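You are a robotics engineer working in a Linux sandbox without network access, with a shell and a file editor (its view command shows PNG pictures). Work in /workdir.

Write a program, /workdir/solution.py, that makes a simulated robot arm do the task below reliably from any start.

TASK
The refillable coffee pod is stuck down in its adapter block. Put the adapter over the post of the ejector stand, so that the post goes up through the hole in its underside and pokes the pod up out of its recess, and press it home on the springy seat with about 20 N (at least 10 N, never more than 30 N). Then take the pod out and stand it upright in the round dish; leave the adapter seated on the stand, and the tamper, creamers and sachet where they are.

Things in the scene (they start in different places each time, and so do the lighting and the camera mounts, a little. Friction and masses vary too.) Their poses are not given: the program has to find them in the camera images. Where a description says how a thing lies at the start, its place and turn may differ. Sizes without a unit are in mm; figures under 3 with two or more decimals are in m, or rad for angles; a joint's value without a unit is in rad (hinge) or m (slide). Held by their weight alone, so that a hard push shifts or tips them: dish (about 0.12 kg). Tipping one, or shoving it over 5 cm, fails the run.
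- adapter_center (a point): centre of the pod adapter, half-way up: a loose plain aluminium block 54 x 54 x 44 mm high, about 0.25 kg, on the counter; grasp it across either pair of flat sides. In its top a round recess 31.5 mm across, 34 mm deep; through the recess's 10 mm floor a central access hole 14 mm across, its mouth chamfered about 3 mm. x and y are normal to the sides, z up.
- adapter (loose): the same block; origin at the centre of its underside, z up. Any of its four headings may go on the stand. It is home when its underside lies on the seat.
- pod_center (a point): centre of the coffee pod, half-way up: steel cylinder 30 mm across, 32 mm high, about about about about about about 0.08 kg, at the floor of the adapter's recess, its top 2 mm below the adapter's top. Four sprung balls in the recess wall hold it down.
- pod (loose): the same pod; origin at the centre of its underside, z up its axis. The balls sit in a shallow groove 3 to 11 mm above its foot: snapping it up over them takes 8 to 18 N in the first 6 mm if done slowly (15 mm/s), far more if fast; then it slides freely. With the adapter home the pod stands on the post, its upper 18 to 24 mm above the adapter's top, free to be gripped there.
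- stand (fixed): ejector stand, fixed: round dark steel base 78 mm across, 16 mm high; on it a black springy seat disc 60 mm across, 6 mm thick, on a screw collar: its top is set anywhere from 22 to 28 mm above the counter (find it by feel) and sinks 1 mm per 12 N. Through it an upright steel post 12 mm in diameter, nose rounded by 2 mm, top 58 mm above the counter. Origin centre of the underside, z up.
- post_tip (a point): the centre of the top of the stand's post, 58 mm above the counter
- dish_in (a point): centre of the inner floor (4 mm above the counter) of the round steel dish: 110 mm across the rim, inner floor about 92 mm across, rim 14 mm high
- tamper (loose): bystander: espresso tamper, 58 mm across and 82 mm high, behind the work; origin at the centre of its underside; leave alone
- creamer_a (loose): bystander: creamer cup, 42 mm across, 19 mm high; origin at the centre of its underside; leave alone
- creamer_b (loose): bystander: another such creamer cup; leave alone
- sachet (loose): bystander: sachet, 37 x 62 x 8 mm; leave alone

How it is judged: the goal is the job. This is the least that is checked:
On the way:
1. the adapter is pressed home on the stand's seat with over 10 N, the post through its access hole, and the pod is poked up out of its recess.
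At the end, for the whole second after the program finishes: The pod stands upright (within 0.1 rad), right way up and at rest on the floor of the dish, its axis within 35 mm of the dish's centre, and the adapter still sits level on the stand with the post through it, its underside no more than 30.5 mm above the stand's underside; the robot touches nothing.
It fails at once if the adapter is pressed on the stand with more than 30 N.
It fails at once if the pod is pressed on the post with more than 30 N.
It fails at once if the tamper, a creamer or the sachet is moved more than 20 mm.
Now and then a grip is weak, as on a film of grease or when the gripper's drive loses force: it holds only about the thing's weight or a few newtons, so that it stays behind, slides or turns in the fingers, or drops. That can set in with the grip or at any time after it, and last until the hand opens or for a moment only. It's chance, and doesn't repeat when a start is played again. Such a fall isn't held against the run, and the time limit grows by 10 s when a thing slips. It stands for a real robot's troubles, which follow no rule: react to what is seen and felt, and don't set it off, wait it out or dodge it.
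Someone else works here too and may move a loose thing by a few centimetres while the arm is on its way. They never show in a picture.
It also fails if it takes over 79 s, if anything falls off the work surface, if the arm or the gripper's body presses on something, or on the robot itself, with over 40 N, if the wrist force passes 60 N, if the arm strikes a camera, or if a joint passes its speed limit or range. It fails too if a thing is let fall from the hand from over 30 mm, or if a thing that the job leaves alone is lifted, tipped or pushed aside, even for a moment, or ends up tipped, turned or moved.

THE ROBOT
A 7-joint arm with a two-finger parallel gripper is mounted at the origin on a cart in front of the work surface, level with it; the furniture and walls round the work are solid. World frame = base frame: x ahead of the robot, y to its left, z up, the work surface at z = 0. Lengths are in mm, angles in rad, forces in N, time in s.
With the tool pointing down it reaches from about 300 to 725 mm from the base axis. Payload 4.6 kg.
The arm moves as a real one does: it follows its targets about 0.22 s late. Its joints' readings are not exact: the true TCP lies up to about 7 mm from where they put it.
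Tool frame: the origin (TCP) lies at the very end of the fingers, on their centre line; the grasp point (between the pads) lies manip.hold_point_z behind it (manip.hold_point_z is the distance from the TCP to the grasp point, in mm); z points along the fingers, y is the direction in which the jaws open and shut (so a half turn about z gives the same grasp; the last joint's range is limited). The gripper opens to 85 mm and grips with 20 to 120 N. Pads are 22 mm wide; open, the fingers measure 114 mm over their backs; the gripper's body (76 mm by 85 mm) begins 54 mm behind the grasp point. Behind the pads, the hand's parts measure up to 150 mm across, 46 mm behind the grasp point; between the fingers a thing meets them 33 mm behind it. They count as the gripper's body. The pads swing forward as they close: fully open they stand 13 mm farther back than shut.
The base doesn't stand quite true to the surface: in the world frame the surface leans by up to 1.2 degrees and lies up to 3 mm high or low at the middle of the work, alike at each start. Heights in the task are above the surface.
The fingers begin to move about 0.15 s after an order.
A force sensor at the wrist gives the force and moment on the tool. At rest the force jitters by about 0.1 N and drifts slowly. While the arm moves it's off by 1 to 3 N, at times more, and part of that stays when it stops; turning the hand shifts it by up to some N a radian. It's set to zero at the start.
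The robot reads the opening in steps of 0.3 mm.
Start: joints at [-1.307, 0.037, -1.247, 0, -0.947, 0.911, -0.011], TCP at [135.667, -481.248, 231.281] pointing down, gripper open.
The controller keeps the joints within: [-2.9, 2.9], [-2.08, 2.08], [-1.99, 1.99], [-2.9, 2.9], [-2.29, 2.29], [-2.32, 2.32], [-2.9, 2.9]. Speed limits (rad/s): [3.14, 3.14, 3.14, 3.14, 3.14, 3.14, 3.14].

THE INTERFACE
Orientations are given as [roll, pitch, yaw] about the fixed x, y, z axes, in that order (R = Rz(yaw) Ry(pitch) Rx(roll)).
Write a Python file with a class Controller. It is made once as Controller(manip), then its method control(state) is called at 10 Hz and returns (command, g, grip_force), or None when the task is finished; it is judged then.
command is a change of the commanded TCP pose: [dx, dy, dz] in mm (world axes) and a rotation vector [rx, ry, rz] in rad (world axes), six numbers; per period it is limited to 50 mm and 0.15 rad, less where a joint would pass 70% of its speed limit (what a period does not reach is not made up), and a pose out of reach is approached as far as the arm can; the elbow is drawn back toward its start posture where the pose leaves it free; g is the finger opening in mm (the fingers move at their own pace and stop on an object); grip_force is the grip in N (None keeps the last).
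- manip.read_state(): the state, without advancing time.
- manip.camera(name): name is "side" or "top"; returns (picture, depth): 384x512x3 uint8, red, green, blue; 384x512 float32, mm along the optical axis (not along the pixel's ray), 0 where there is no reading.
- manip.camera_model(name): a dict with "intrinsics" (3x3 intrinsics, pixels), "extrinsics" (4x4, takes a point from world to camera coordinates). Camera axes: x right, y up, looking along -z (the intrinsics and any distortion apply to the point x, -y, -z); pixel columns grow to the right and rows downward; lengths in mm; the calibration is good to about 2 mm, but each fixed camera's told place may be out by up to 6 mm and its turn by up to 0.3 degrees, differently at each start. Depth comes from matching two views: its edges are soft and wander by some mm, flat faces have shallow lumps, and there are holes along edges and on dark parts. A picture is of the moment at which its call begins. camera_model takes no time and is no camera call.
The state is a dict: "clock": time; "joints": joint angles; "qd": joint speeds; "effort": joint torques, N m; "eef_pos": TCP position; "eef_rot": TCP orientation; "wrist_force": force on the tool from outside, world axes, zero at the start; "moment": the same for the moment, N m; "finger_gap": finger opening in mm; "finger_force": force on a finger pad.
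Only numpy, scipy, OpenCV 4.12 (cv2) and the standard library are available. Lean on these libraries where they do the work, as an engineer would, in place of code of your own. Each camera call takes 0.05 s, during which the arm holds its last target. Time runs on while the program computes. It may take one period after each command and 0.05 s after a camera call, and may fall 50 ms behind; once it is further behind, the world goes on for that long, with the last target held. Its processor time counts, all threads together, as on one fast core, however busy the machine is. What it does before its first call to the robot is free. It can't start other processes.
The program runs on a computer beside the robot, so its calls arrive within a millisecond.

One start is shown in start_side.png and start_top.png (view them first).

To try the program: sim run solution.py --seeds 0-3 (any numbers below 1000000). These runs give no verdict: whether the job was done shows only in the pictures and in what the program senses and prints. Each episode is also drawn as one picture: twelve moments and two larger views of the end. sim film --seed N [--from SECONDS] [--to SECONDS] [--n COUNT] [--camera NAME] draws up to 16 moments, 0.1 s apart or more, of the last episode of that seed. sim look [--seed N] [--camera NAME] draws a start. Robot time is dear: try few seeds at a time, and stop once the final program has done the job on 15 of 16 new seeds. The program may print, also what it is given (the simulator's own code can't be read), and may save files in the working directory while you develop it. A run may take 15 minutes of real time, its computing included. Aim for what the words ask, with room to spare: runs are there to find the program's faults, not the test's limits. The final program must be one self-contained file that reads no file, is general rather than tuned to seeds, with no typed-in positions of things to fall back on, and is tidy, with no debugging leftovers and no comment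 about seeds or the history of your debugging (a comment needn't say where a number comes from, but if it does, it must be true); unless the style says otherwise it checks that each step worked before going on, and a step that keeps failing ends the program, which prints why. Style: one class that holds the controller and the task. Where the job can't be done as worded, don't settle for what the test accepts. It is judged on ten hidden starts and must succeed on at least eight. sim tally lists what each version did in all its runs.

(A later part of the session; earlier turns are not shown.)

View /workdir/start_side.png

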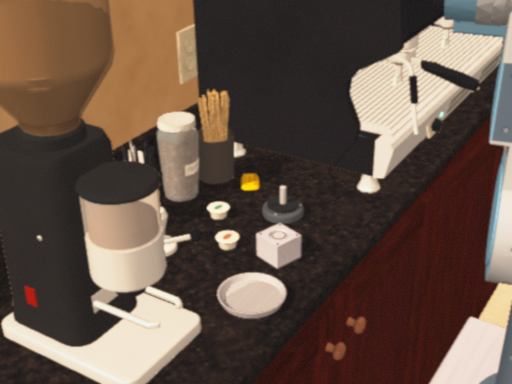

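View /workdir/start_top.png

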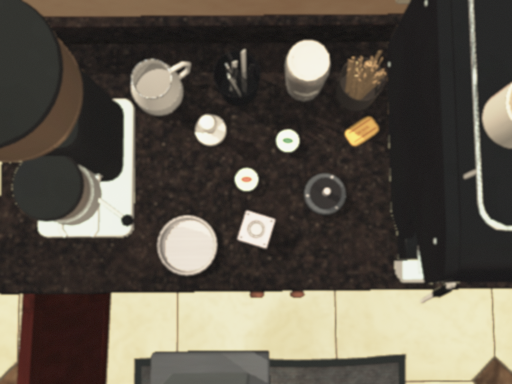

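```bash
cd /workdir; python3 - <<'E'
import pickle,numpy as np
from scipy.spatial.transform import Rotation as R
log,_=pickle.load(open('d/ex3.pkl','rb'))
S=[s for s,_,_ in log]
b=[s for s in S if 15.4<s['clock']<16.35];c=[s for s in S if 16.35<s['clock']<18.25]
F=np.array([s['wrist_force'] for s in c])-np.mean([s['wrist_force'] for s in b],0);M=1000*(np.array([s['moment'] for s in c])-np.mean([s['moment'] for s in b],0))
A=np.vstack([np.cross(np.eye(3),f).T for f in F]);r=np.linalg.lstsq(A,M.ravel(),rcond=None)[0]
print(R.from_euler('xyz',c[0]['eef_rot']).inv().apply(r),np.std(A@r-M.ravel()))
E
cat > solution.py <<'E'
"""Eject a coffee pod from its adapter on the ejector stand and stand it in the dish.

Things are found by matching their outlines in the top camera, which is first
aligned with the arm by a look at the finger pads.  Heights are found by touch.

A pose is [x, y, z, heading, lean]: the TCP, the direction toward which the
fingers slant, and their angle from the vertical.  The jaw axis is always level.
Leaning keeps the bulky wrist clear of the furniture beside the work.
Units are mm, rad, N and s; "height" means above the counter.
"""
import itertools

import cv2
import numpy as np
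from scipy import ndimage
from scipy.spatial.transform import Rotation

PERIOD = 0.1
TIME_LIMIT = 79.0
ATTEMPTS = 4

# The things.
ADAPTER_WIDTH, ADAPTER_HEIGHT, ADAPTER_FLOOR = 54.0, 44.0, 10.0
POD_WIDTH, POD_HEIGHT = 30.0, 32.0
POST_HEIGHT, SEAT_LOW, SEAT_HIGH = 58.0, 22.0, 28.0
DISH_FLOOR = 4.0
# Outlines seen from above: height, shape, half size, +1 if brighter inside.
ADAPTER_OUTLINE = ((ADAPTER_HEIGHT, "square", ADAPTER_WIDTH / 2, 1),)
RECESS_OUTLINE = ((ADAPTER_HEIGHT, "disc", 16.0, -1),)
STAND_OUTLINE = ((POST_HEIGHT, "disc", 6.0, 1), (15.0, "disc", 39.0, 1))
DISH_OUTLINE = ((14.0, "disc", 55.0, 1),)
POD_OUTLINE = ((POD_HEIGHT, "disc", POD_WIDTH / 2, 1),)

# The arm: joint axes, and the offset from each joint to the next.
AXES = np.array([[0, 0, 1], [0, 1, 0], [0, -1, 0], [0, 0, 1], [0, -1, 0], [0, 1, 0], [0, 0, 1.0]])
LINKS = np.array([[0, 0, 295.3], [0, 12.84, 277.35], [0, 0, 197.93], [0, 0, 197.93],
                  [0, -7.2, 139.3], [0, 0, 183.89], [0, 0, 183.89]])
JOINT_LIMITS = np.array([2.9, 2.08, 1.99, 2.9, 2.29, 2.32, 2.9])
SENSOR_BEHIND_TCP = 180.0
PAD_HALF_WIDTH, PAD_LENGTH, PAD_THICKNESS = 11.0, 37.5, 6.5
FULL_OPENING = 85.0

# The plan.
GRID_LOW, GRID_HIGH, CELL = np.array([180.0, -600.0, 0.0]), np.array([900.0, 300.0, 660.0]), 6.0
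LOOKOUT = np.array([300.0, -190.0, 190.0, -0.6, 0.0])   # arm out of the top camera's way
LEANS = (0.0, 0.15, 0.25, 0.35, 0.45, 0.55)
HEADINGS = np.arange(-2.8, 2.5, 0.2)
TRAVEL_HEIGHT = 105.0        # of the fingertips: above the tamper and the loaded stand
GRIP_DEPTH = 13.0            # down the adapter's sides; leaves the pod room under the palm
ADAPTER_OPENING, TOUCH_OPENING, POD_OPENING = 74.0, 40.0, 56.0
ADAPTER_GRIP, POD_GRIP = 100.0, 50.0
PRESS_FORCE, SNAP_FORCE = 20.5, 25.0


class Controller:
    """Runs the task as a generator that yields one command per control period."""

    def __init__(self, manip):
        cv2.setNumThreads(1)
        self.manip = manip
        self.opening, self.grip = FULL_OPENING, ADAPTER_GRIP
        self.target = None
        self.cameras = {}            # name: (intrinsics, counter-to-camera transform)
        self.counter = np.zeros(3)   # the arm's z of the counter is counter @ [x, y, 1]
        self.held_width = None
        self.steps = self.run()

    def control(self, state):
        self.state = state
        self.position = np.array(state["eef_pos"], float)
        self.wrench = np.r_[state["wrist_force"], 1000 * np.asarray(state["moment"])]
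        if self.target is None:
            self.target = np.r_[self.position, state["eef_rot"][2], 0.0]
            self.rest_joints = np.array(state["joints"], float)
        try:
            command = next(self.steps)
        except StopIteration:
            return None
        except RuntimeError as reason:
            self.say(f"giving up: {reason}")
            return None
        return command, self.opening, self.grip

    def say(self, text):
        print(f"{self.state['clock']:5.1f} s  {text}")

    # ------------------------------------------------------------------ the task

    def run(self):
        self.survey()
        yield from self.travel(LOOKOUT + [0, -90, 20, -0.4, 0], settle=False)
        yield from self.calibrate()
        yield from self.eject_pod()
        yield from self.deliver_pod()
        self.say("done: the pod stands in the dish and the adapter sits on the stand")

    def eject_pod(self):
        """Bring the adapter to the stand and press it home, gripping anew after a slip."""
        for _ in range(ATTEMPTS + 1):
            if self.on_stand(self.adapter):
                gripped = yield from self.regrip_adapter()
            else:
                gripped = yield from self.fetch_adapter()
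                if gripped:
                    gripped = yield from self.thread_on_post()
            if gripped and (yield from self.press_home()):
                return
            if gripped:
                yield from self.release(ADAPTER_OPENING)
            else:
                yield from self.look_again()
        raise RuntimeError("the adapter could not be pressed home")

    def fetch_adapter(self):
        """Pick the adapter up and hold it over the post.  False if it moved or was lost."""
        yaw = self.adapter[2]
        sides = (yaw + np.arange(4) * np.pi / 2 + np.pi) % (2 * np.pi) - np.pi
        lean, heading, stand_heading = self.choose_grasp(
            (self.adapter, ADAPTER_HEIGHT - GRIP_DEPTH, sides),
            (self.post, SEAT_LOW + ADAPTER_HEIGHT - GRIP_DEPTH, HEADINGS), ADAPTER_OPENING)
        self.opening = TOUCH_OPENING
        yield from self.travel(self.pose(self.adapter, TRAVEL_HEIGHT, heading, lean))
        yield from self.move(self.pose(self.adapter, ADAPTER_HEIGHT + 14, heading, lean, TOUCH_OPENING))
        yield from self.settle()
        shift = self.side_shift("adapter")
        if shift is None or np.linalg.norm(shift) > 5:
            self.say(f"the adapter is not where it was seen (shift {shift})")
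            if shift is not None or not self.adapter_confirmed:
                return False
        top = yield from self.feel_top(ADAPTER_HEIGHT - 12)
        if top is None:
            return False
        self.counter[2] += top - ADAPTER_HEIGHT
        if not (yield from self.grip_adapter(self.adapter, ADAPTER_HEIGHT)):
            return False
        hover = POST_HEIGHT + 9 + ADAPTER_HEIGHT - GRIP_DEPTH
        for pose in (self.grasp_pose(self.adapter, hover, heading, lean, ADAPTER_WIDTH),
                     self.grasp_pose(self.post, hover, stand_heading, lean, ADAPTER_WIDTH)):
            yield from self.travel(pose, speed=180)
            if self.lost():
                self.say("the adapter slipped out of the fingers")
                return False
        return True

    def regrip_adapter(self):
        """Take a new grip on the adapter where it hangs on the post."""
        if self.tip_height() > TRAVEL_HEIGHT:
            sides = (self.adapter[2] + np.arange(4) * np.pi / 2 + np.pi) % (2 * np.pi) - np.pi
            place = (self.adapter, SEAT_LOW + ADAPTER_HEIGHT - GRIP_DEPTH, sides)
            lean, heading, _ = self.choose_grasp(place, place, ADAPTER_OPENING)
            yield from self.travel(self.pose(self.adapter, TRAVEL_HEIGHT, heading, lean))
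        highest = POST_HEIGHT - ADAPTER_FLOOR + ADAPTER_HEIGHT
        yield from self.move(self.pose(self.adapter, highest + 6, *self.target[3:], TOUCH_OPENING))
        yield from self.set_fingers(TOUCH_OPENING + 2)
        top = yield from self.feel_top(SEAT_LOW + ADAPTER_HEIGHT - 5)
        return top is not None and (yield from self.grip_adapter(self.adapter, top))

    def feel_top(self, lowest):
        """Lower the fingertips on the adapter's rim; returns its height, None if not met."""
        touched = yield from self.descend(self.tip_height() - lowest, speed=9, force=2.5)
        if touched is None:
            self.say("no adapter under the fingertips")
            return None
        top = self.tip_height(touched)
        self.say(f"adapter top felt at {top:.1f} mm")
        return top

    def grip_adapter(self, centre, top):
        yield from self.move(self.target + [0, 0, 2, 0, 0])
        yield from self.set_fingers(ADAPTER_OPENING)
        goal = self.grasp_pose(centre, top - GRIP_DEPTH, *self.target[3:], ADAPTER_WIDTH)
        if not (yield from self.close_at(goal, ADAPTER_WIDTH, ADAPTER_GRIP)):
            return False
        self.underside_to_tcp = self.height(goal) - (top - ADAPTER_HEIGHT)
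        self.axis_in_hand = self.rotation(goal).inv().apply(np.r_[centre[:2] - goal[:2], -self.underside_to_tcp])
        return True

    def underside(self):
        """Height of the held adapter's underside."""
        return self.height(self.position) - self.underside_to_tcp

    def hole(self):
        """Offset from the TCP to the mouth of the held adapter's hole."""
        return self.rotation(self.target).apply(self.axis_in_hand)

    def thread_on_post(self):
        """Lower the adapter until the post is in its hole; a miss is located by its moment."""
        for _ in range(ATTEMPTS + 1):
            self.zero = yield from self.mean_wrench(3)
            heights = []
            while self.underside() > POST_HEIGHT - ADAPTER_FLOOR + 2.5:
                if self.lost():
                    self.say("the adapter slipped out of the fingers")
                    return False
                pushing = yield from self.push(12.0, speed=7)
                heights.append(self.underside() if pushing > 7 else np.inf)
                if len(heights) > 6 and np.isfinite(heights[-7:]).all() and heights[-7] - heights[-1] < 0.4:
                    break
            else:
                return True
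            contact = self.contact_point((yield from self.mean_wrench(5)) - self.zero)
            reach = np.linalg.norm(contact)
            self.say(f"stopped at {self.underside():.1f} mm, touching {contact.round(1)} mm off the hole's axis")
            if reach < 6 and self.underside() < POST_HEIGHT - 5:
                return True
            yield from self.move(self.target + [0, 0, POST_HEIGHT + 4 - self.underside(), 0, 0])
            yield from self.move(self.target + np.r_[contact / reach * np.clip(reach - 4, 2, 12), 0, 0, 0])
            yield from self.settle()
        raise RuntimeError("the post does not go into the adapter's hole")

    def contact_point(self, wrench):
        """Where on the adapter's underside a wrench acts, relative to the hole."""
        force, moment = wrench[:3], wrench[3:]
        hole = self.hole() + self.rotation(self.target).apply([0, 0, SENSOR_BEHIND_TCP])
        moment = moment - np.cross(hole, force)
        return np.array([-moment[1], moment[0]]) / force[2]

    def press_home(self):
        """Snap the pod up and press the adapter on the seat.  False if the grip slips."""
        start = self.underside()
        if self.on_stand(self.adapter):
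            self.zero = yield from self.mean_wrench(3)
            self.zero[2] -= 2.5      # the post already carries the adapter's weight
        must_snap = start > POST_HEIGHT - ADAPTER_FLOOR - 2.5
        peak, steady, home = 0.0, [], False
        deadline = self.state["clock"] + 14
        while not home and not self.lost():
            height = self.underside()
            near_seat = height < SEAT_HIGH + 4
            pushing = yield from self.push(PRESS_FORCE if near_seat else SNAP_FORCE, speed=6 if near_seat else 8)
            peak = max(peak, pushing)
            steady = steady + [height] if near_seat and abs(pushing - PRESS_FORCE) < 2.5 else []
            home = len(steady) >= 6 and steady[-6] - height < 0.5
            if height < SEAT_LOW - 5.5 or (must_snap and peak < 5 and height < POST_HEIGHT - ADAPTER_FLOOR - 8):
                break
            if self.state["clock"] > deadline:
                yield from self.move(self.target + [0, 0, 3, 0, 0])
                raise RuntimeError(f"the adapter is jammed at {height:.1f} mm")
        self.adapter = np.r_[self.position[:2] + self.hole()[:2], self.target[3]]
        if not home:
            self.say(f"the adapter slid in the fingers (hand at {self.underside():.1f} mm, peak {peak:.1f} N)")
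            return False
        self.adapter_top = self.underside() + ADAPTER_HEIGHT + pushing / 12
        self.say(f"pressed home with {pushing:.1f} N (peak {peak:.1f} N), seat at "
                 f"{self.adapter_top - ADAPTER_HEIGHT:.1f} mm, {(self.adapter[:2] - self.post).round(1)} mm from the seen post")
        yield from self.move(self.target + [0, 0, self.position[2] - self.target[2] + pushing / 12, 0, 0])
        yield from self.release(ADAPTER_OPENING)
        return True

    def deliver_pod(self):
        """Carry the pod to the dish, picking it up again wherever it is dropped."""
        pod, foot = self.adapter[:2], POST_HEIGHT
        for _ in range(ATTEMPTS):
            on_post = foot == POST_HEIGHT
            tips = np.clip(self.adapter_top + 3.5, 71, 77) if on_post else foot + 17
            lean, heading, dish_heading = self.choose_grasp(
                (pod, tips, np.r_[HEADINGS, self.target[3]]),
                (self.dish, DISH_FLOOR + tips - foot, HEADINGS), POD_OPENING)
            tips += PAD_HALF_WIDTH * np.sin(lean)
            goal = self.grasp_pose(pod, tips, heading, lean, POD_WIDTH)
            if np.abs(goal - self.target)[3:].max() > 0.01 or not self.on_stand(self.target):
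                yield from self.rise()
                yield from self.travel(self.grasp_pose(pod, TRAVEL_HEIGHT + 5, heading, lean, POD_WIDTH))
                yield from self.move(goal + [0, 0, 16, 0, 0])
            else:
                yield from self.move(goal)
            yield from self.set_fingers(POD_OPENING)
            if (yield from self.close_at(goal, POD_WIDTH, POD_GRIP)):
                yield from self.set_in_dish(pod, tips - foot, dish_heading)
            elif on_post and self.state["finger_gap"] > POD_WIDTH:
                self.adapter_top += 4
            yield from self.withdraw()
            pod, foot = self.find_pod()
            if foot == DISH_FLOOR and np.linalg.norm(pod - self.dish[:2]) < 28:
                return
            self.say(f"the pod is not in place but at {pod.round()}")
        raise RuntimeError("the pod could not be brought to the dish")

    def set_in_dish(self, pod, foot_to_tips, dish_heading):
        """Lift the gripped pod, carry it over and lower it on the dish's floor."""
        heading, lean = self.target[3:]

        def holding(place, foot, toward):
            return self.grasp_pose(place, foot + foot_to_tips, toward, lean, POD_WIDTH)

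        carry = SEAT_HIGH + ADAPTER_HEIGHT + 10
        yield from self.move(self.target + [0, 0, holding(pod, carry, heading)[2] - self.target[2], 0, 0], speed=60)
        for _ in range(ATTEMPTS):
            if not self.lost():
                self.follow_dish()
                yield from self.travel(holding(self.dish, carry, dish_heading), speed=180, settle=False)
            if not self.lost():
                yield from self.move(holding(self.dish, DISH_FLOOR + 24, dish_heading), speed=150)
                yield from self.settle()
            if self.lost():
                self.say("the pod slipped out of the fingers")
                return
            moved = self.follow_dish()
            if moved is False:
                break
            yield from self.move(holding(self.target[:2], carry, dish_heading))
            if moved is None:
                yield from self.travel(np.r_[LOOKOUT[:3], dish_heading, lean], speed=180)
                self.find_dish(self.look("top"))
        yield from self.move(self.target - [0, 0, 4, 0, 0])
        touched = yield from self.descend(26, speed=10, force=2.0)
        if touched is not None:
            self.say(f"pod set down {self.height(touched) - self.height(holding(self.dish, DISH_FLOOR, dish_heading)):.1f} mm above the expected floor")
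        yield from self.release(POD_OPENING)

    def follow_dish(self):
        """Whether the dish has been moved (its place is then updated); None if it can't be told."""
        shift = self.side_shift("dish")
        if shift is None:
            return False if self.dish_confirmed else None
        if np.linalg.norm(shift) < 8:
            return False
        self.say(f"the dish has moved by {shift.round()} mm")
        self.dish[:2] += shift
        self.side_marks["dish"][0][:2] += shift
        return True

    def withdraw(self):
        self.held_width = None
        yield from self.set_fingers(max(self.opening, POD_OPENING))
        yield from self.rise()
        yield from self.travel(np.r_[LOOKOUT[:3], np.clip(self.target[3], -2.2, 1.2), 0])

    def look_again(self):
        self.opening = ADAPTER_OPENING
        yield from self.withdraw()
        view = self.look("top")
        self.find_adapter(view)
        self.find_dish(view)
        self.map_obstacles(view)

    def on_stand(self, place):
        return np.linalg.norm(place[:2] - self.post) < 15

    # ------------------------------------------------------------------ motion

    @staticmethod
    def rotation(pose):
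        pose = np.asarray(pose)
        return Rotation.from_euler("xyz", np.stack([np.full_like(pose[..., 3], np.pi), -pose[..., 4], pose[..., 3]], -1))

    @staticmethod
    def swing(opening):
        """How far the fingertips stand behind the TCP."""
        return 13 * (opening / FULL_OPENING) ** 2.8

    def height(self, point):
        return point[2] - self.counter @ [point[0], point[1], 1]

    def tip_height(self, position=None):
        """Height of the fingertips' lowest corner."""
        lean = self.target[4]
        return (self.height(self.position if position is None else position)
                + self.swing(self.state["finger_gap"]) * np.cos(lean) - PAD_HALF_WIDTH * np.sin(lean))

    def grasp_pose(self, centre, height, heading, lean, opening):
        """Pose with the middle of the fingertips at a height and the pads astride a vertical axis."""
        drop = self.swing(opening) * np.cos(lean)
        xy = centre[:2] + (drop + 4) * np.tan(lean) * np.array([np.cos(heading), np.sin(heading)])
        return np.r_[xy, self.counter @ np.r_[xy, 1] + height - drop, heading, lean]

    def pose(self, centre, height, heading, lean, opening=0.0):
        """As grasp_pose, with the height that of the fingertips' lowest corner."""
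        return self.grasp_pose(centre, height + PAD_HALF_WIDTH * np.sin(lean), heading, lean, opening)

    def step(self, pose=None):
        pose = self.target if pose is None else np.array(pose, float)
        turn = (self.rotation(pose) * self.rotation(self.target).inv()).as_rotvec()
        command = np.r_[pose[:3] - self.target[:3], turn]
        self.target = pose
        yield command

    @staticmethod
    def duration(change, speed):
        """Time for a smooth move by the given change of pose."""
        change = np.abs(change)
        return 1.5 * max(np.linalg.norm(change[:3]) / speed, change[3] / 1.2, change[4] / 0.7, 0.15)

    def move(self, goal, speed=200):
        """Straight smooth move; ends early if the held thing is lost."""
        start = self.target
        count = int(np.ceil(self.duration(goal - start, speed) / PERIOD))
        for t in np.arange(1, count + 1) / count:
            if self.lost():
                return
            if np.linalg.norm(self.wrench[:3]) > 38:
                yield from self.step(np.r_[self.position, self.target[3:]])
                raise RuntimeError("the hand has run into something")
            yield from self.step(start + (goal - start) * t * t * (3 - 2 * t))

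    def travel(self, goal, speed=280, settle=True):
        for pose in self.plan_path(goal, speed):
            yield from self.move(pose, speed)
        if settle:
            yield from self.settle()

    def rise(self):
        climb = TRAVEL_HEIGHT + 3 - self.tip_height(self.target)
        if climb > 0:
            yield from self.move(self.target + [0, 0, climb, 0, 0])

    def settle(self):
        """Wait for the arm to arrive, and make up any part of a move that it left out."""
        for _ in range(ATTEMPTS):
            for waited in range(12):
                before = self.position
                yield from self.step()
                if waited and np.linalg.norm(self.position - before) < 0.35:
                    break
            turn = self.rotation(self.target) * Rotation.from_euler("xyz", self.state["eef_rot"]).inv()
            missing = np.r_[self.target[:3] - self.position, turn.as_rotvec()]
            if np.linalg.norm(missing[:3]) < 1.5 and turn.magnitude() < 0.01:
                return
            for _ in range(5):
                yield missing / 5
        raise RuntimeError("the arm does not reach its target")

    def mean_wrench(self, count):
        samples = []
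        for _ in range(count):
            yield from self.step()
            samples.append(self.wrench)
        return np.mean(samples, axis=0)

    def descend(self, distance, speed, force):
        """Go down until something is felt; returns the TCP's position then, or None."""
        zero = yield from self.mean_wrench(2)
        bottom, arrived = self.target[2] - distance, 0
        while arrived < 3:
            pushing = self.wrench[2] - zero[2]
            if pushing > force:
                touched = self.position + [0, 0, pushing / 30]
                yield from self.step(np.r_[self.target[:2], touched[2] + 0.3, self.target[3:]])
                return touched
            drop = min(speed * PERIOD, self.target[2] - bottom)
            arrived += drop < 1e-6
            yield from self.step(self.target - [0, 0, drop, 0, 0])
        return None

    def push(self, force, speed):
        """One period of pushing down toward a force while giving way sideways; returns the force felt."""
        felt = self.wrench[:3] - self.zero[:3]
        sideways = np.linalg.norm(felt[:2])
        give = felt[:2] / max(sideways, 1e-6) * np.clip(0.06 * (sideways - 1.0), 0, 0.4)
        down = np.clip((0.03 + 0.05 * (felt[2] < 2.5)) * (force - felt[2]), -0.6, speed * PERIOD)
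        yield from self.step(self.target + np.r_[give, -down, 0, 0])
        return self.wrench[2] - self.zero[2]

    def set_fingers(self, opening):
        """Order an opening and wait until the fingers are there or have stopped."""
        self.opening = opening
        for waited in range(20):
            gap = self.state["finger_gap"]
            if abs(gap - opening) < 1.5:
                return
            yield from self.step()
            if waited > 2 and abs(self.state["finger_gap"] - gap) < 0.2:
                return

    def close_at(self, goal, width, grip):
        """Go down to a grasp pose and grip.  False unless a thing of that width is held."""
        yield from self.move(np.r_[goal[:2], self.target[2], goal[3:]])
        if (yield from self.descend(self.target[2] - goal[2], speed=16, force=4.0)) is not None:
            self.say("the fingers met something on the way down")
            return False
        self.grip = grip
        yield from self.set_fingers(width - 14)
        yield from self.step()
        gap = self.state["finger_gap"]
        self.say(f"gripped {gap:.1f} mm with {self.state['finger_force']:.0f} N")
        if abs(gap - width) > 3:
            return False
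        self.held_width = width
        return True

    def lost(self):
        return self.held_width is not None and self.state["finger_gap"] < self.held_width - 5

    def release(self, opening):
        self.held_width = None
        yield from self.set_fingers(opening)

    # ------------------------------------------------------------------ planning

    @staticmethod
    def arm_frames(joints):
        """Orientations and origins of the links, and the TCP, for rows of joint angles."""
        turn, point = np.eye(3), np.zeros((len(joints), 3))
        turns, points = [], []
        for angle, axis, link in zip(joints.T, AXES, LINKS):
            turn = turn @ Rotation.from_rotvec(angle[:, None] * axis).as_matrix()
            turns.append(turn)
            points.append(point)
            point = point + turn @ link
        return np.stack(turns, 1), np.stack(points, 1), point

    def arm_joints(self, poses):
        """Joint angles for the poses that are nearest the start posture, as the arm's own are."""
        wanted = self.rotation(poses).as_matrix() * [-1, -1, 1]
        joints = np.tile(self.rest_joints, (len(poses), 1))
        joints[:, 0] = np.arctan2(poses[:, 1], poses[:, 0])
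        joints[:, 6] = joints[:, 0] - poses[:, 3]
        for _ in range(5):
            turns, points, tcp = self.arm_frames(joints)
            axes = np.einsum("nijk,ik->nij", turns, AXES)
            columns = np.concatenate([np.cross(axes, tcp[:, None] - points) / 400, axes], 2)
            jacobian = columns.transpose(0, 2, 1)
            error = np.c_[(poses[:, :3] - tcp) / 400,
                          Rotation.from_matrix(wanted @ turns[:, 6].transpose(0, 2, 1)).as_rotvec()]
            pull = (self.rest_joints - joints)[..., None]
            fit = np.linalg.solve(jacobian @ columns + 1e-5 * np.eye(6), error[..., None] - jacobian @ pull)
            joints = joints + np.clip(pull + columns @ fit, -0.5, 0.5)[..., 0]
        return joints

    @staticmethod
    def hand_spheres(opening):
        """Rows of x, y, z, radius that cover the hand, in the tool frame."""
        half = opening / 2
        rows = [(x * i, y * j, z, radius) for i in (-1, 1) for j in (-1, 1) for x, y, z, radius in (
            (4, half + 7, -12, 8), (4, half + 7, -30, 8), (5, half + 17, -50, 13), (5, 49 + opening / 7, -66, 14),
            (5, 46, -95, 16), (12, 17, -100, 27), (12, 17, -130, 27))]
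        return np.array(rows + [(0, 0, z, 40) for z in range(-165, -350, -35)], float)

    @staticmethod
    def wrist_spheres():
        """The same for the two wrist drums, in the frame of the link that joins them."""
        rows = [(radius * np.cos(a), y, z + radius * np.sin(a), 12) for a in np.arange(10) * np.pi / 5
                for y, z, radius in ((-151, 139, 42), (-100, 139, 42), (85, 0, 48), (-75, 0, 48))]
        return np.array(rows + [(0, -151, 82, 12)], float)

    def clearances(self, poses, opening):
        """Room left to the hand and to the wrist (mm) and to the joint limits (rad) at each pose."""
        def room(spheres, turns, origins):
            centres = origins[:, None] + spheres[:, :3] @ turns.transpose(0, 2, 1)
            cells = np.moveaxis((centres - GRID_LOW) / CELL, -1, 0)
            return (ndimage.map_coordinates(self.distance, cells, order=1, mode="nearest") - spheres[:, 3]).min(1)

        joints = self.arm_joints(poses)
        turns, points, _ = self.arm_frames(joints)
        hand = room(self.hand_spheres(opening), self.rotation(poses).as_matrix(), poses[:, :3])
        if self.held_width:
            depth = ADAPTER_HEIGHT - GRIP_DEPTH if self.held_width == ADAPTER_WIDTH else POD_HEIGHT / 2
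            rim = [(x * self.held_width / 2.6, y * self.held_width / 2.6, 8 - depth, 9)
                   for x in (-1, 0, 1) for y in (-1, 0, 1)]
            upright = Rotation.from_euler("z", poses[:, 3:4]).as_matrix()
            hand = np.minimum(hand, room(np.array(rim), upright, poses[:, :3]))
        wrist = room(self.wrist_spheres(), turns[:, 4], points[:, 4])
        return hand, wrist, (JOINT_LIMITS - np.abs(joints)).min(1)

    def risk(self, poses, opening):
        """0 with room to spare; about 9 where something would touch or a joint reach its limit."""
        hand, wrist, joints = self.clearances(poses, opening)
        return sum(np.maximum(shortfall, 0) ** 2 for shortfall in ((21 - hand) / 7, (33 - wrist) / 10, (0.09 - joints) / 0.03))

    def choose_grasp(self, pick, place, opening):
        """The lean and the two headings for a pick and a place, each given as (centre, height, headings)."""
        risks = []
        for centre, height, headings in (pick, place):
            poses = [self.grasp_pose(centre, height + up, heading, lean, opening)
                     for lean in LEANS for heading in headings for up in (0, 30, 65)]
            risks.append(self.risk(np.array(poses), opening).reshape(len(LEANS), -1, 3).max(2))
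        leans, first, second = np.meshgrid(LEANS, pick[2], place[2], indexing="ij")
        turning = np.abs(first - self.target[3]) + np.abs(second - first)
        changed = np.abs(first - self.target[3]) + np.abs(leans - self.target[4]) > 0.01
        risk = risks[0][:, :, None] + risks[1][:, None, :]
        best = np.unravel_index(np.argmin(risk + 4 * leans ** 2 + 0.12 * turning + 0.5 * changed), risk.shape)
        self.say(f"lean {leans[best]:.2f}, headings {first[best]:.2f} and {second[best]:.2f}, risk {risk[best]:.1f}")
        if risk[best] > 25:
            raise RuntimeError("there is no room for the arm at the thing or at its goal")
        return leans[best], first[best], second[best]

    def plan_path(self, goal, speed):
        """The poses to pass: the goal alone, or a detour first where the straight way is tight."""
        start, opening = self.target, max(self.state["finger_gap"], self.opening)
        share = np.linspace(0, 1, 9)[:, None]
        direct = self.risk(start + (goal - start) * np.linspace(0, 1, 17)[:, None], opening)
        if direct.max() < max(direct[0], direct[-1]) + 0.3:
            return [goal]
        middle = (start + goal) / 2
        vias = np.array([np.r_[middle[:2] + aside, max(start[2], goal[2]) + up, (start + (goal - start) * part)[3:]]
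                         for aside, up, part in itertools.product(
                             ((0, 0), (-70, 0), (0, 70), (0, -70), (-60, 100)), (0, 45), (0, 0.5, 1))])[:, None]
        ways = np.concatenate([start + (vias - start) * share, vias + (goal - vias) * share], 1)
        risks = self.risk(ways.reshape(-1, 5), opening).reshape(len(vias), -1).max(1)
        times = np.array([self.duration(via - start, speed) + self.duration(goal - via, speed) for via in vias[:, 0]])
        best = np.argmin(risks + 0.4 * times)
        if min(risks[best], direct.max()) > max(direct[0], direct[-1], 9) + 6:
            raise RuntimeError("there is no free way for the arm")
        if direct.max() + 0.4 * self.duration(goal - start, speed) <= risks[best] + 0.4 * times[best]:
            return [goal]
        return [vias[best, 0], goal]

    def map_obstacles(self, view):
        """Distance from each cell to the nearest tall thing, taken as solid down to the counter."""
        points = view["points"][view["valid"]]
        keep = (points[:, 2] > 52) & (points[:, 0] > 340)
        for centre, radius in ((self.post, 48), (self.adapter[:2], 48)):
            keep &= (np.linalg.norm(points[:, :2] - centre, axis=1) > radius) | (points[:, 2] > 110)
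        shape = ((GRID_HIGH - GRID_LOW) / CELL).astype(int)
        cells = np.rint((points[keep, :2] - GRID_LOW[:2]) / CELL).astype(int)
        inside = ((cells >= 0) & (cells < shape[:2])).all(1)
        tops = np.full(shape[:2], -1.0)
        np.maximum.at(tops, tuple(cells[inside].T), points[keep, 2][inside])
        self.distance = CELL * ndimage.distance_transform_edt(np.arange(shape[2]) * CELL > tops[..., None])

    # ------------------------------------------------------------------ vision

    def survey(self):
        """Find the counter and the things while the arm is still out of view."""
        for name in ("side", "top"):
            model = self.manip.camera_model(name)
            self.cameras[name] = (np.array(model["intrinsics"]), np.array(model["extrinsics"]))
            plane = self.fit_counter(self.look(name))
            self.shift_camera(name, np.array([[0, 0, 0], [0, 0, 0], plane]))
        self.counter[:2] = plane[:2]
        view = self.first_view = self.look("top")
        post, score = self.search(view, STAND_OUTLINE, (22, 62))
        if score < 0.3:
            raise RuntimeError("the stand is not to be seen")
        self.post = post[:2]
        self.counter[2] = -plane[:2] @ self.post
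        self.side_marks = {}
        self.adapter = self.dish = np.full(3, np.inf)
        self.find_adapter(view)
        self.find_dish(view)
        self.map_obstacles(view)
        self.say(f"post {self.post.round(1)} ({score:.2f})")

    def shift_camera(self, name, shift):
        """Redefine a camera's frame so that point p means the former p + shift @ [x, y, 1]."""
        change = np.eye(4)
        change[:3, [0, 1, 3]] += shift
        intrinsics, extrinsics = self.cameras[name]
        self.cameras[name] = (intrinsics, extrinsics @ change)

    def look(self, name):
        picture, depth = self.manip.camera(name)
        depth = cv2.medianBlur(np.asarray(depth, np.float32), 3)
        intrinsics, extrinsics = self.cameras[name]
        rows, columns = np.indices(depth.shape)
        rays = np.dstack([columns, rows, np.ones_like(rows)]) @ np.linalg.inv(intrinsics).T * [1, -1, -1]
        to_counter = np.linalg.inv(extrinsics)
        return {"projection": intrinsics @ np.diag([1, -1, -1]) @ extrinsics[:3],
                "grey": cv2.cvtColor(picture, cv2.COLOR_RGB2GRAY).astype(np.float32),
                "points": (rays * depth[..., None]) @ to_counter[:3, :3].T + to_counter[:3, 3],
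                "valid": cv2.erode((depth > 0).astype(np.uint8), np.ones((3, 3))) > 0}

    @staticmethod
    def fit_counter(view):
        points = view["points"][::3, ::3][view["valid"][::3, ::3]]
        points = points[(points[:, 0] > 300) & (np.hypot(*points[:, :2].T) < 850) & (np.abs(points[:, 2]) < 30)]
        terms = np.c_[points[:, :2], np.ones(len(points))]
        plane = np.array([0, 0, np.median(points[:, 2])])
        for tolerance in (12, 8, 6, 5, 5):
            near = np.abs(terms @ plane - points[:, 2]) < tolerance
            plane = np.linalg.lstsq(terms[near], points[near, 2], rcond=None)[0]
        return plane

    @staticmethod
    def rectify(view, image, height, centre, reach, pitch):
        """The image as a map of the level plane at a height, reach pixels to each side of centre."""
        corner = centre[:2] - reach * pitch
        to_plane = np.array([[pitch, 0, corner[0]], [0, pitch, corner[1]], [0, 0, height], [0, 0, 1]])
        return cv2.warpPerspective(image.astype(np.float32), view["projection"] @ to_plane, (2 * reach + 1,) * 2,
                                   flags=cv2.INTER_CUBIC | cv2.WARP_INVERSE_MAP, borderMode=cv2.BORDER_REPLICATE)

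    @staticmethod
    def gradient(image):
        return np.dstack([cv2.Sobel(image, cv2.CV_32F, 1, 0), cv2.Sobel(image, cv2.CV_32F, 0, 1)]) / 8

    def outline_scores(self, view, outlines, centre, reach, yaws, pitch):
        """How well the outlines lie on edges (1 is perfect), indexed by yaw, y and x about centre."""
        total = 0
        for height, shape, size, sign in outlines:
            extent = int({"disc": size, "square": 1.42 * size, "pads": size + 55}[shape] / pitch) + 4
            grey = self.rectify(view, view["grey"], height, centre, reach + extent, pitch)
            edges = self.gradient(cv2.GaussianBlur(grey, (0, 0), 0.8 / pitch))
            window = np.ones((2 * int(3 / pitch) + 1,) * 2)
            edges /= cv2.dilate(np.linalg.norm(edges, axis=2), window)[..., None] + 2.5 * pitch
            y, x = np.mgrid[-extent:extent + 1, -extent:extent + 1] * pitch
            scores = []
            for yaw in yaws:
                along, across = np.abs(x * np.cos(yaw) + y * np.sin(yaw)), np.abs(y * np.cos(yaw) - x * np.sin(yaw))
                if shape == "disc":
                    outside = np.hypot(x, y) - size
                elif shape == "square":
                    outside = np.maximum(along, across) - size
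                else:
                    outside = np.maximum(along - size, np.abs(across - (FULL_OPENING + PAD_THICKNESS) / 2) - PAD_THICKNESS / 2)
                template = self.gradient(np.tanh(-sign * outside / pitch).astype(np.float32))
                template /= np.linalg.norm(template, axis=2).sum()
                scores.append(cv2.matchTemplate(edges, template, cv2.TM_CCORR))
            total = total + np.array(scores)
        return total / len(outlines)

    def match(self, view, outlines, guess, reach, turns=(0.0,)):
        """Best [x, y, yaw] within reach mm and the given turns of a guess, and its score."""
        yaws = guess[2] + np.asarray(turns)
        scores = self.outline_scores(view, outlines, guess, reach, yaws, 1.0)
        best = np.unravel_index(np.argmax(scores), scores.shape)
        index = np.array(best, float)
        for axis in range(3):
            if 0 < best[axis] < scores.shape[axis] - 1:
                a, b, c = scores[best[:axis] + (slice(best[axis] - 1, best[axis] + 2),) + best[axis + 1:]]
                index[axis] += (a - c) / (2 * (a - 2 * b + c) - 1e-9)
        return np.r_[guess[:2] + index[:0:-1] - reach, np.interp(index[0], np.arange(len(yaws)), yaws)], scores[best]

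    def search(self, view, outlines, heights):
        """Best match anywhere in reach of the arm where the depth image shows a height in that range."""
        centre, reach, pitch = np.array([550.0, 0.0]), 215, 2.0
        square = outlines[0][1] == "square"
        yaws = np.arange(10) * np.pi / 20 if square else [0.0]
        scores = self.outline_scores(view, outlines, centre, reach, yaws, pitch)
        valid = view["valid"].astype(np.float32)
        relief = cv2.blur(view["points"][..., 2] * valid, (7, 7)) / np.maximum(cv2.blur(valid, (7, 7)), 1e-3)
        relief = self.rectify(view, relief, outlines[0][0], centre, reach, pitch)
        y, x = np.mgrid[-reach:reach + 1, -reach:reach + 1] * pitch + centre[::-1, None, None]
        scores *= (relief > heights[0]) & (relief < heights[1]) & (np.hypot(x, y) < 770)
        turn, row, column = np.unravel_index(np.argmax(scores), scores.shape)
        guess = np.array([x[row, column], y[row, column], yaws[turn]])
        found, score = self.match(view, outlines, guess, 4, np.linspace(-0.12, 0.12, 9) if square else (0.0,))
        return found, score * (scores.max() > 0)

    @staticmethod
    def raised(outlines, by):
        return tuple((height + by, *rest) for height, *rest in outlines)

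    def adapter_on_post(self, view):
        """The adapter's [x, y, yaw] if it is seen on the stand, else None."""
        found, score = self.match(view, self.raised(ADAPTER_OUTLINE, 36), np.r_[self.post, 0], 8, np.linspace(0, np.pi / 2, 31))
        self.say(f"on post score {score:.2f}")
        return found if score > 0.5 else None

    def find_adapter(self, view):
        found, score = self.search(view, ADAPTER_OUTLINE, (30, 58))
        recess = self.match(view, RECESS_OUTLINE, found, 2)[1]
        self.say(f"adapter {found.round(2)} ({score:.2f}, {recess:.2f})")
        if score < 0.5 or recess < 0.3:
            found = self.adapter_on_post(view)
            if found is None:
                raise RuntimeError("the adapter is not to be seen standing upright")
        self.adapter_confirmed = np.linalg.norm(found[:2] - self.adapter[:2]) < 3
        self.adapter = found
        self.mark_from_side("adapter", ADAPTER_OUTLINE + RECESS_OUTLINE, found)

    def find_dish(self, view):
        found, score = self.search(view, DISH_OUTLINE, (-10, 50))
        self.say(f"dish {found.round(1)} ({score:.2f})")
        if score < 0.35:
            raise RuntimeError("the dish is not to be seen")
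        self.dish_confirmed = np.linalg.norm(found[:2] - self.dish[:2]) < 5
        self.dish = found
        self.mark_from_side("dish", DISH_OUTLINE, found)

    def find_pod(self):
        """The standing pod's axis and the height of its foot."""
        view = self.look("top")
        self.find_dish(view)
        self.adapter_on_post(view)
        return self.dish[:2], DISH_FLOOR

    def mark_from_side(self, name, outlines, place):
        """Note where the side camera, which the arm does not block, sees a thing."""
        found, score = self.match(self.look("side"), outlines, place, 30)
        self.say(f"side {name} {(found - place).round(1)} ({score:.2f})")
        self.side_marks[name] = (found, score, outlines)

    def side_shift(self, name):
        """How far a thing has moved since it was marked; None if the side camera can't tell."""
        mark, first_score, outlines = self.side_marks[name]
        found, score = self.match(self.look("side"), outlines, mark, 70)
        self.say(f"side shift {name} {(found - mark).round(1)} ({score:.2f})")
        return found[:2] - mark[:2] if score > max(0.55 * first_score, 0.25) else None

    def calibrate(self):
        """Show the open pads to the top camera over dark counter, and align it with the arm."""
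        heading, lean = -np.pi / 2, 0.7
        poses = np.array([[x, y, 125, heading, lean] for x in range(450, 600, 15) for y in range(-300, -205, 15)], float)
        side_of_pad = [PAD_HALF_WIDTH, 0, -self.swing(FULL_OPENING) - PAD_LENGTH / 2]
        pads = poses[:, :3] + self.rotation(poses).apply(side_of_pad)
        backdrop = [max(self.rectify(self.first_view, self.first_view["grey"], pad[2], pad[:2] + [x, 0], 8, 3.0).mean()
                        for x in (-46, 46)) for pad in pads]
        order = np.argsort(self.risk(poses, FULL_OPENING) + np.array(backdrop) / 8
                           + np.linalg.norm(poses[:, :2] - poses[:, :2].mean(0), axis=1) / 100)
        for index in order[:3 * ATTEMPTS:3]:
            yield from self.travel(poses[index])
            pad = self.position + Rotation.from_euler("xyz", self.state["eef_rot"]).apply(side_of_pad)
            outline = ((self.height(pad), "pads", PAD_LENGTH * np.sin(lean) / 2, 1),)
            found, score = self.match(self.look("top"), outline, np.r_[pad[:2], heading], 22)
            error = found[:2] - pad[:2]
            self.say(f"the top camera is off by {error.round(1)} mm ({score:.2f})")
            if score > 0.4:
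                self.shift_camera("top", np.c_[np.zeros((3, 2)), np.r_[error, 0]])
                self.post -= error
                self.adapter[:2] -= error
                self.dish[:2] -= error
                self.distance = ndimage.shift(self.distance, np.r_[-error / CELL, 0], order=1, mode="nearest")
                return
        raise RuntimeError("the top camera does not see the finger pads")
E
cat > off.py <<'E'
import pickle,glob,numpy as np,time,sys
import solution as S
np.set_printoptions(precision=2,suppress=True,linewidth=200)
class M:
    def __init__(s,o): s.o=o;s.k=0
    def camera(s,n): s.k+=1;return s.o[n][s.k%3]
    def camera_model(s,n): return s.o[n+'_m']
for f in sorted(glob.glob('d/p*.pkl')):
    o=pickle.load(open(f,'rb'));c=S.Controller(M(o));st=o['st'];out=[]
    c.say=out.append
    c.state=st;c.position=st['eef_pos'];c.target=np.r_[c.position,st['eef_rot'][2],0];c.rest_joints=st['joints']
    t=time.process_time()
    try:
      c.survey();t1=time.process_time()
      c.target=np.array([520,-250,125,-1.57,.7])
      sides=(c.adapter[2]+np.arange(4)*np.pi/2+np.pi)%(2*np.pi)-np.pi
      l,h,g=c.choose_grasp((c.adapter,31,sides),(c.post,53,S.HEADINGS),74);t2=time.process_time()
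      out.append(str(np.array(c.clearances(np.array([c.grasp_pose(c.adapter,31,h,l,54),c.grasp_pose(c.post,53,g,l,54)]),74)).T.ravel()))
      n=len(c.plan_path(c.pose(c.adapter,105,h,l),280))
      c.target=c.grasp_pose(c.adapter,98,h,l,54);c.held_width=54
      n2=len(c.plan_path(c.grasp_pose(c.post,98,g,l,54),180));c.held_width=None
      c.target=c.grasp_pose(c.post,53,g,l,54)
      c.choose_grasp((c.post,75,np.r_[S.HEADINGS,g]),(c.dish,21,S.HEADINGS),56)
      out.append(f'{n} {n2} t {t1-t:.2f} {t2-t1:.2f} {time.process_time()-t2:.2f}')
    except RuntimeError as e: out.append('FAIL '+str(e))
    print(f,' | '.join(out))
E
OMP_NUM_THREADS=1 python3 off.py
```

```text
[ -7.98031616  24.5078817  180.33914402] 23.67196812856275
d/p0.pkl adapter [ 490.3  -253.86   -0.07] (0.63, 0.65) | side adapter [-2.9  9.1  0. ] (0.68) | dish [ 505.3 -103.     0. ] (0.70) | side dish [-2.1  7.9  0. ] (0.77) | post [572.    2.3] (0.73) | lean 0.15, headings -1.64 and 0.20, risk 0.0 | [115.91  35.91   0.47  28.09  77.57   0.44] | lean 0.15, headings 0.20 and 0.20, risk 0.0 | 1 1 t 0.46 0.02 0.05
d/p1.pkl adapter [490.79 -69.12   1.15] (0.64, 0.64) | side adapter [1.9 5.  0. ] (0.56) | dish [ 544.7 -260.5    0. ] (0.72) | side dish [2.6 4.8 0. ] (0.75) | post [ 605.  -103.5] (0.74) | lean 0.00, headings -1.99 and -2.00, risk 0.0 | [ 85.68 116.73   0.37  72.59  79.32   0.8 ] | lean 0.25, headings -1.20 and -1.20, risk 0.0 | 1 1 t 0.41 0.03 0.05
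d/p1301974.pkl adapter [ 484.96 -148.78    1.31] (0.62, 0.63) | side adapter [13.4  9.4  0. ] (0.51) | dish [550.1 -45.2   0. ] (0.68) | side dish [11.8  7.9  0. ] (0.75) | post [ 473.9 -277.4] (0.74) | lean 0.25, headings -1.83 and -1.80, risk 0.0 | [133.8   87.72   0.4   97.81  44.39   0.47] | lean 0.25, headings -1.80 and -1.40, risk 0.0 | 1 1 t 0.43 0.03 0.05
d/p1302064.pkl adapter [ 446.68 -116.4     1.29] (0.66, 0.67) | side adapter [ 7.4 -6.9  0. ] (0.65) | dish [ 564.9 -136.9    0. ] (0.73) | side dish [ 7.6 -6.6  0. ] (0.74) | post [ 557.4 -279.8] (0.72) | lean 0.25, headings -1.85 and -1.80, risk 0.0 | [112.42 110.02   0.27  83.44  36.08   0.75] | lean 0.25, headings -1.80 and -1.80, risk 0.0 | 1 1 t 0.41 0.02 0.05
d/p1310714.pkl adapter [422.29 -98.19   0.46] (0.66, 0.53) | side adapter [-1.2 -3.9  0. ] (0.63) | dish [ 554.  -128.4    0. ] (0.74) | side dish [-2.  -2.1  0. ] (0.77) | post [ 540.7 -228.9] (0.69) | lean 0.15, headings -2.68 and -2.40, risk 0.0 | [114.42 125.76   0.32 105.68  35.89   0.8 ] | lean 0.15, headings -2.40 and -2.40, risk 0.0 | 1 1 t 0.42 0.03 0.05
d/p1312692.pkl adapter [ 465.88 -354.41    0.48] (0.62, 0.62) | side adapter [-2.   7.1  0. ] (0.68) | dish [490.6 -75.7   0. ] (0.68) | side dish [-2.   5.1  0. ] (0.77) | post [630.   -9.6] (0.74) | lean 0.45, headings -1.09 and 0.40, risk 3.0 | [ 11.31  31.83   0.08  30.68 139.35   0.28] | lean 0.15, headings 0.40 and 0.40, risk 0.0 | 1 2 t 0.41 0.03 0.07
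d/p1317379.pkl adapter [493.13 -11.61   1.4 ] (0.67, 0.64) | side adapter [ 1.2 -1.8  0. ] (0.63) | dish [ 482.6 -121.7    0. ] (0.74) | side dish [ 1.3 -2.9  0. ] (0.68) | post [ 569.  -295.4] (0.70) | lean 0.35, headings 1.40 and -1.00, risk 0.0 | [ 62.71 100.22   0.34  55.11  38.29   0.43] | FAIL there is no free way for the arm
d/p1323387.pkl adapter [ 452.7  -247.15    1.01] (0.63, 0.55) | side adapter [-0.1 -7.2  0. ] (0.60) | dish [ 605.9 -113.9    0. ] (0.72) | side dish [-0.3 -7.2  0. ] (0.62) | post [446.5 -68.5] (0.71) | lean 0.15, headings -2.13 and -2.20, risk 0.0 | [102.64  34.03   0.45  77.89 104.82   0.35] | lean 0.15, headings -2.20 and -2.60, risk 0.0 | 1 1 t 0.41 0.03 0.05
d/p1330351.pkl adapter [ 438.24 -229.89    0.74] (0.67, 0.51) | side adapter [  7.5 -12.1   0. ] (0.59) | dish [ 561.  -103.7    0. ] (0.76) | side dish [  7.9 -11.7   0. ] (0.68) | post [ 489.  -320.5] (0.69) | lean 0.45, headings -2.40 and -2.20, risk 0.0 | [110.24  81.32   0.61  28.04  36.71   0.77] | lean 0.45, headings -2.20 and -1.40, risk 0.0 | 1 1 t 0.39 0.02 0.04
d/p1330643.pkl adapter [665.65 -74.06   0.15] (0.62, 0.67) | side adapter [-9.6 -1.9  0. ] (0.41) | dish [460.9 -89.    0. ] (0.70) | side dish [-6.7 -4.2  0. ] (0.76) | post [ 500.  -227.6] (0.74) | lean 0.15, headings 0.15 and -0.60, risk 0.0 | [ 42.41  66.34   0.76 101.61  32.56   0.36] | lean 0.15, headings -0.60 and -0.60, risk 0.0 | 1 1 t 0.39 0.03 0.05
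d/p1333388.pkl adapter [ 548.89 -297.56    0.64] (0.66, 0.66) | side adapter [0.6 6.9 0. ] (0.63) | dish [ 492.5 -122.2    0. ] (0.73) | side dish [1.5 5.7 0. ] (0.75) | post [ 439.6 -346.5] (0.70) | lean 0.45, headings -0.93 and -1.40, risk 0.0 | [62.76 63.92  0.2  32.11 46.02  0.14] | lean 0.45, headings -1.40 and -1.40, risk 0.0 | 1 1 t 0.38 0.03 0.04
d/p1333797.pkl adapter [ 434.27 -130.54    1.17] (0.63, 0.66) | side adapter [-3.4  2.   0. ] (0.66) | dish [ 458.3 -311.1    0. ] (0.73) | side dish [-2.9  1.7  0. ] (0.76) | post [ 531.9 -201.5] (0.74) | lean 0.15, headings -1.97 and -2.00, risk 0.0 | [143.56 140.02   0.26 127.03  75.65   0.65] | lean 0.25, headings -2.00 and -0.60, risk 0.0 | 1 1 t 0.41 0.03 0.05
d/p1333956.pkl adapter [ 438.39 -244.92    1.29] (0.61, 0.57) | side adapter [-4.4  5.7  0. ] (0.66) | dish [ 474.2 -104.5    0. ] (0.70) | side dish [-5.6  5.   0. ] (0.76) | post [ 564.4 -233.7] (0.73) | lean 0.15, headings -1.85 and -1.80, risk 0.0 | [115.45  38.19   0.34  98.45  51.16   0.75] | lean 0.15, headings -1.80 and -1.80, risk 0.0 | 1 1 t 0.41 0.03 0.05
d/p1336135.pkl adapter [ 489.96 -348.12    0.97] (0.64, 0.62) | side adapter [ 2.6 -3.3  0. ] (0.62) | dish [ 585.6 -138.     0. ] (0.72) | side dish [ 2.2 -3.   0. ] (0.69) | post [447.3   3.5] (0.71) | lean 0.55, headings -2.17 and 1.40, risk 6.8 | [ 5.51 33.5   0.79 60.86 71.44  0.22] | FAIL there is no free way for the arm
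d/p1338465.pkl adapter [ 448.3  -163.01    1.21] (0.65, 0.61) | side adapter [-0.4  4.1  0. ] (0.44) | dish [ 524.6 -257.2    0. ] (0.75) | side dish [-0.3  4.8  0. ] (0.61) | post [647.7 -40.8] (0.73) | lean 0.15, headings -0.36 and 0.00, risk 0.0 | [146.43  85.93   0.12  33.2   40.12   0.7 ] | lean 0.15, headings 0.00 and -1.40, risk 0.0 | 1 1 t 0.42 0.02 0.05
d/p1340277.pkl adapter [ 563.19 -271.01    1.49] (0.66, 0.61) | side adapter [9.  2.6 0. ] (0.63) | dish [ 480.8 -146.1    0. ] (0.76) | side dish [9.5 2.6 0. ] (0.74) | post [ 449.1 -313.3] (0.71) | lean 0.25, headings -1.66 and -0.80, risk 0.0 | [87.81 52.68  0.69 36.25 44.81  0.22] | lean 0.25, headings -0.80 and -1.00, risk 0.0 | 1 2 t 0.42 0.03 0.06
d/p1340782.pkl adapter [ 555.24 -161.18    0.16] (0.64, 0.56) | side adapter [-3.6  9.7  0. ] (0.61) | dish [ 481.9 -329.4    0. ] (0.72) | side dish [-1.3  8.6  0. ] (0.77) | post [ 438.3 -106.3] (0.71) | lean 0.00, headings -1.41 and -1.40, risk 0.0 | [ 94.35  67.08   0.64 136.91 118.38   0.26] | lean 0.45, headings -1.60 and -1.60, risk 0.0 | 1 1 t 0.42 0.03 0.05
d/p1341480.pkl adapter [ 670.87 -236.47    0.34] (0.65, 0.66) | side adapter [-12.  -4.   0.] (0.68) | dish [507.1 -73.7   0. ] (0.72) | side dish [-11.8  -4.8   0. ] (0.76) | post [ 617.4 -142.6] (0.71) | lean 0.55, headings -1.23 and -1.20, risk 4.4 | [ 8.75 31.42  0.64 29.37 67.4   0.44] | lean 0.00, headings -1.20 and -1.20, risk 0.0 | 1 1 t 0.46 0.03 0.05
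d/p1343039.pkl adapter [ 566.78 -206.35    1.08] (0.63, 0.58) | side adapter [ 9.1 -2.8  0. ] (0.63) | dish [ 494.8 -297.4    0. ] (0.71) | side dish [ 8.9 -3.4  0. ] (0.73) | post [626.6 -12.4] (0.72) | lean 0.15, headings -0.49 and 0.40, risk 0.0 | [67.81 53.61  0.51 21.9  48.72  0.64] | lean 0.35, headings 0.40 and 0.40, risk 0.0 | 1 1 t 0.42 0.03 0.05
d/p1343793.pkl adapter [ 424.85 -241.96    0.41] (0.67, 0.62) | side adapter [ 2.6 -0.6  0. ] (0.63) | dish [549.2 -24.7   0. ] (0.76) | side dish [2.6 4.  0. ] (0.72) | post [ 536.1 -202.3] (0.73) | lean 0.15, headings -1.16 and -1.20, risk 0.0 | [116.03  46.2    0.19 129.27  76.72   0.5 ] | lean 0.15, headings -1.20 and -1.20, risk 0.0 | 1 1 t 0.41 0.02 0.05
d/p1344907.pkl adapter [ 429.36 -351.05    0.65] (0.65, 0.57) | side adapter [ 0.7 -0.   0. ] (0.56) | dish [ 493.3 -126.2    0. ] (0.72) | side dish [ 2.9 -0.3  0. ] (0.74) | post [659.4 -60.8] (0.72) | lean 0.25, headings -0.92 and -0.40, risk 2.1 | [12.09 39.78  0.22 33.75 40.62  0.6 ] | lean 0.25, headings -0.40 and -0.80, risk 0.0 | 1 2 t 0.42 0.02 0.06
d/p1345517.pkl adapter [ 467.19 -259.19    0.34] (0.65, 0.54) | side adapter [-1.4  2.8  0. ] (0.62) | dish [ 610.  -106.1    0. ] (0.75) | side dish [-3.4  5.5  0. ] (0.70) | post [518.7 -23.7] (0.73) | lean 0.25, headings -1.23 and -1.20, risk 0.0 | [110.93  59.57   0.23  22.27 102.5    0.33] | lean 0.25, headings -1.20 and -1.00, risk 0.0 | 1 1 t 0.42 0.03 0.05
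d/p2.pkl adapter [ 583.68 -278.07    0.38] (0.67, 0.65) | side adapter [  3.2 -11.1   0. ] (0.66) | dish [ 497.9 -119.4    0. ] (0.74) | side dish [  3.7 -11.3   0. ] (0.74) | post [ 468.4 -255.7] (0.76) | lean 0.25, headings -1.19 and -1.20, risk 0.1 | [ 71.03  31.74   0.61 101.08  50.37   0.25] | lean 0.25, headings -1.20 and -1.20, risk 0.0 | 1 1 t 0.42 0.03 0.05
d/p3.pkl adapter [549.16 -63.63   0.98] (0.56, 0.64) | side adapter [-5.2  0.5  0. ] (0.56) | dish [ 635.2 -134.     0. ] (0.68) | side dish [-4.5  0.2  0. ] (0.61) | post [ 435.  -172.1] (0.76) | lean 0.00, headings -2.17 and -2.20, risk 0.0 | [ 68.72  77.97   0.55 165.66  58.17   0.31] | lean 0.00, headings -2.20 and -2.20, risk 0.0 | 1 1 t 0.42 0.03 0.05
d/p4.pkl adapter [ 528.37 -328.47    0.78] (0.65, 0.57) | side adapter [-1.1  5.3  0. ] (0.63) | dish [ 503.3 -188.8    0. ] (0.73) | side dish [-0.9  4.   0. ] (0.78) | post [548.1 -24.6] (0.72) | lean 0.55, headings -2.36 and 0.80, risk 0.0 | [ 23.63  35.77   0.79  46.57 102.78   0.13] | lean 0.00, headings 0.80 and 0.80, risk 0.0 | 1 2 t 0.42 0.03 0.06
d/p5.pkl adapter [ 660.27 -202.9     0.72] (0.64, 0.60) | side adapter [1.8 5.9 0. ] (0.59) | dish [ 454.7 -173.2    0. ] (0.73) | side dish [3.8 2.4 0. ] (0.77) | post [528.9 -69.4] (0.74) | lean 0.00, headings -0.85 and -0.80, risk 0.0 | [22.94 31.93  1.09 57.69 91.23  0.52] | lean 0.00, headings -0.80 and -0.80, risk 0.0 | 1 1 t 0.40 0.03 0.05
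```

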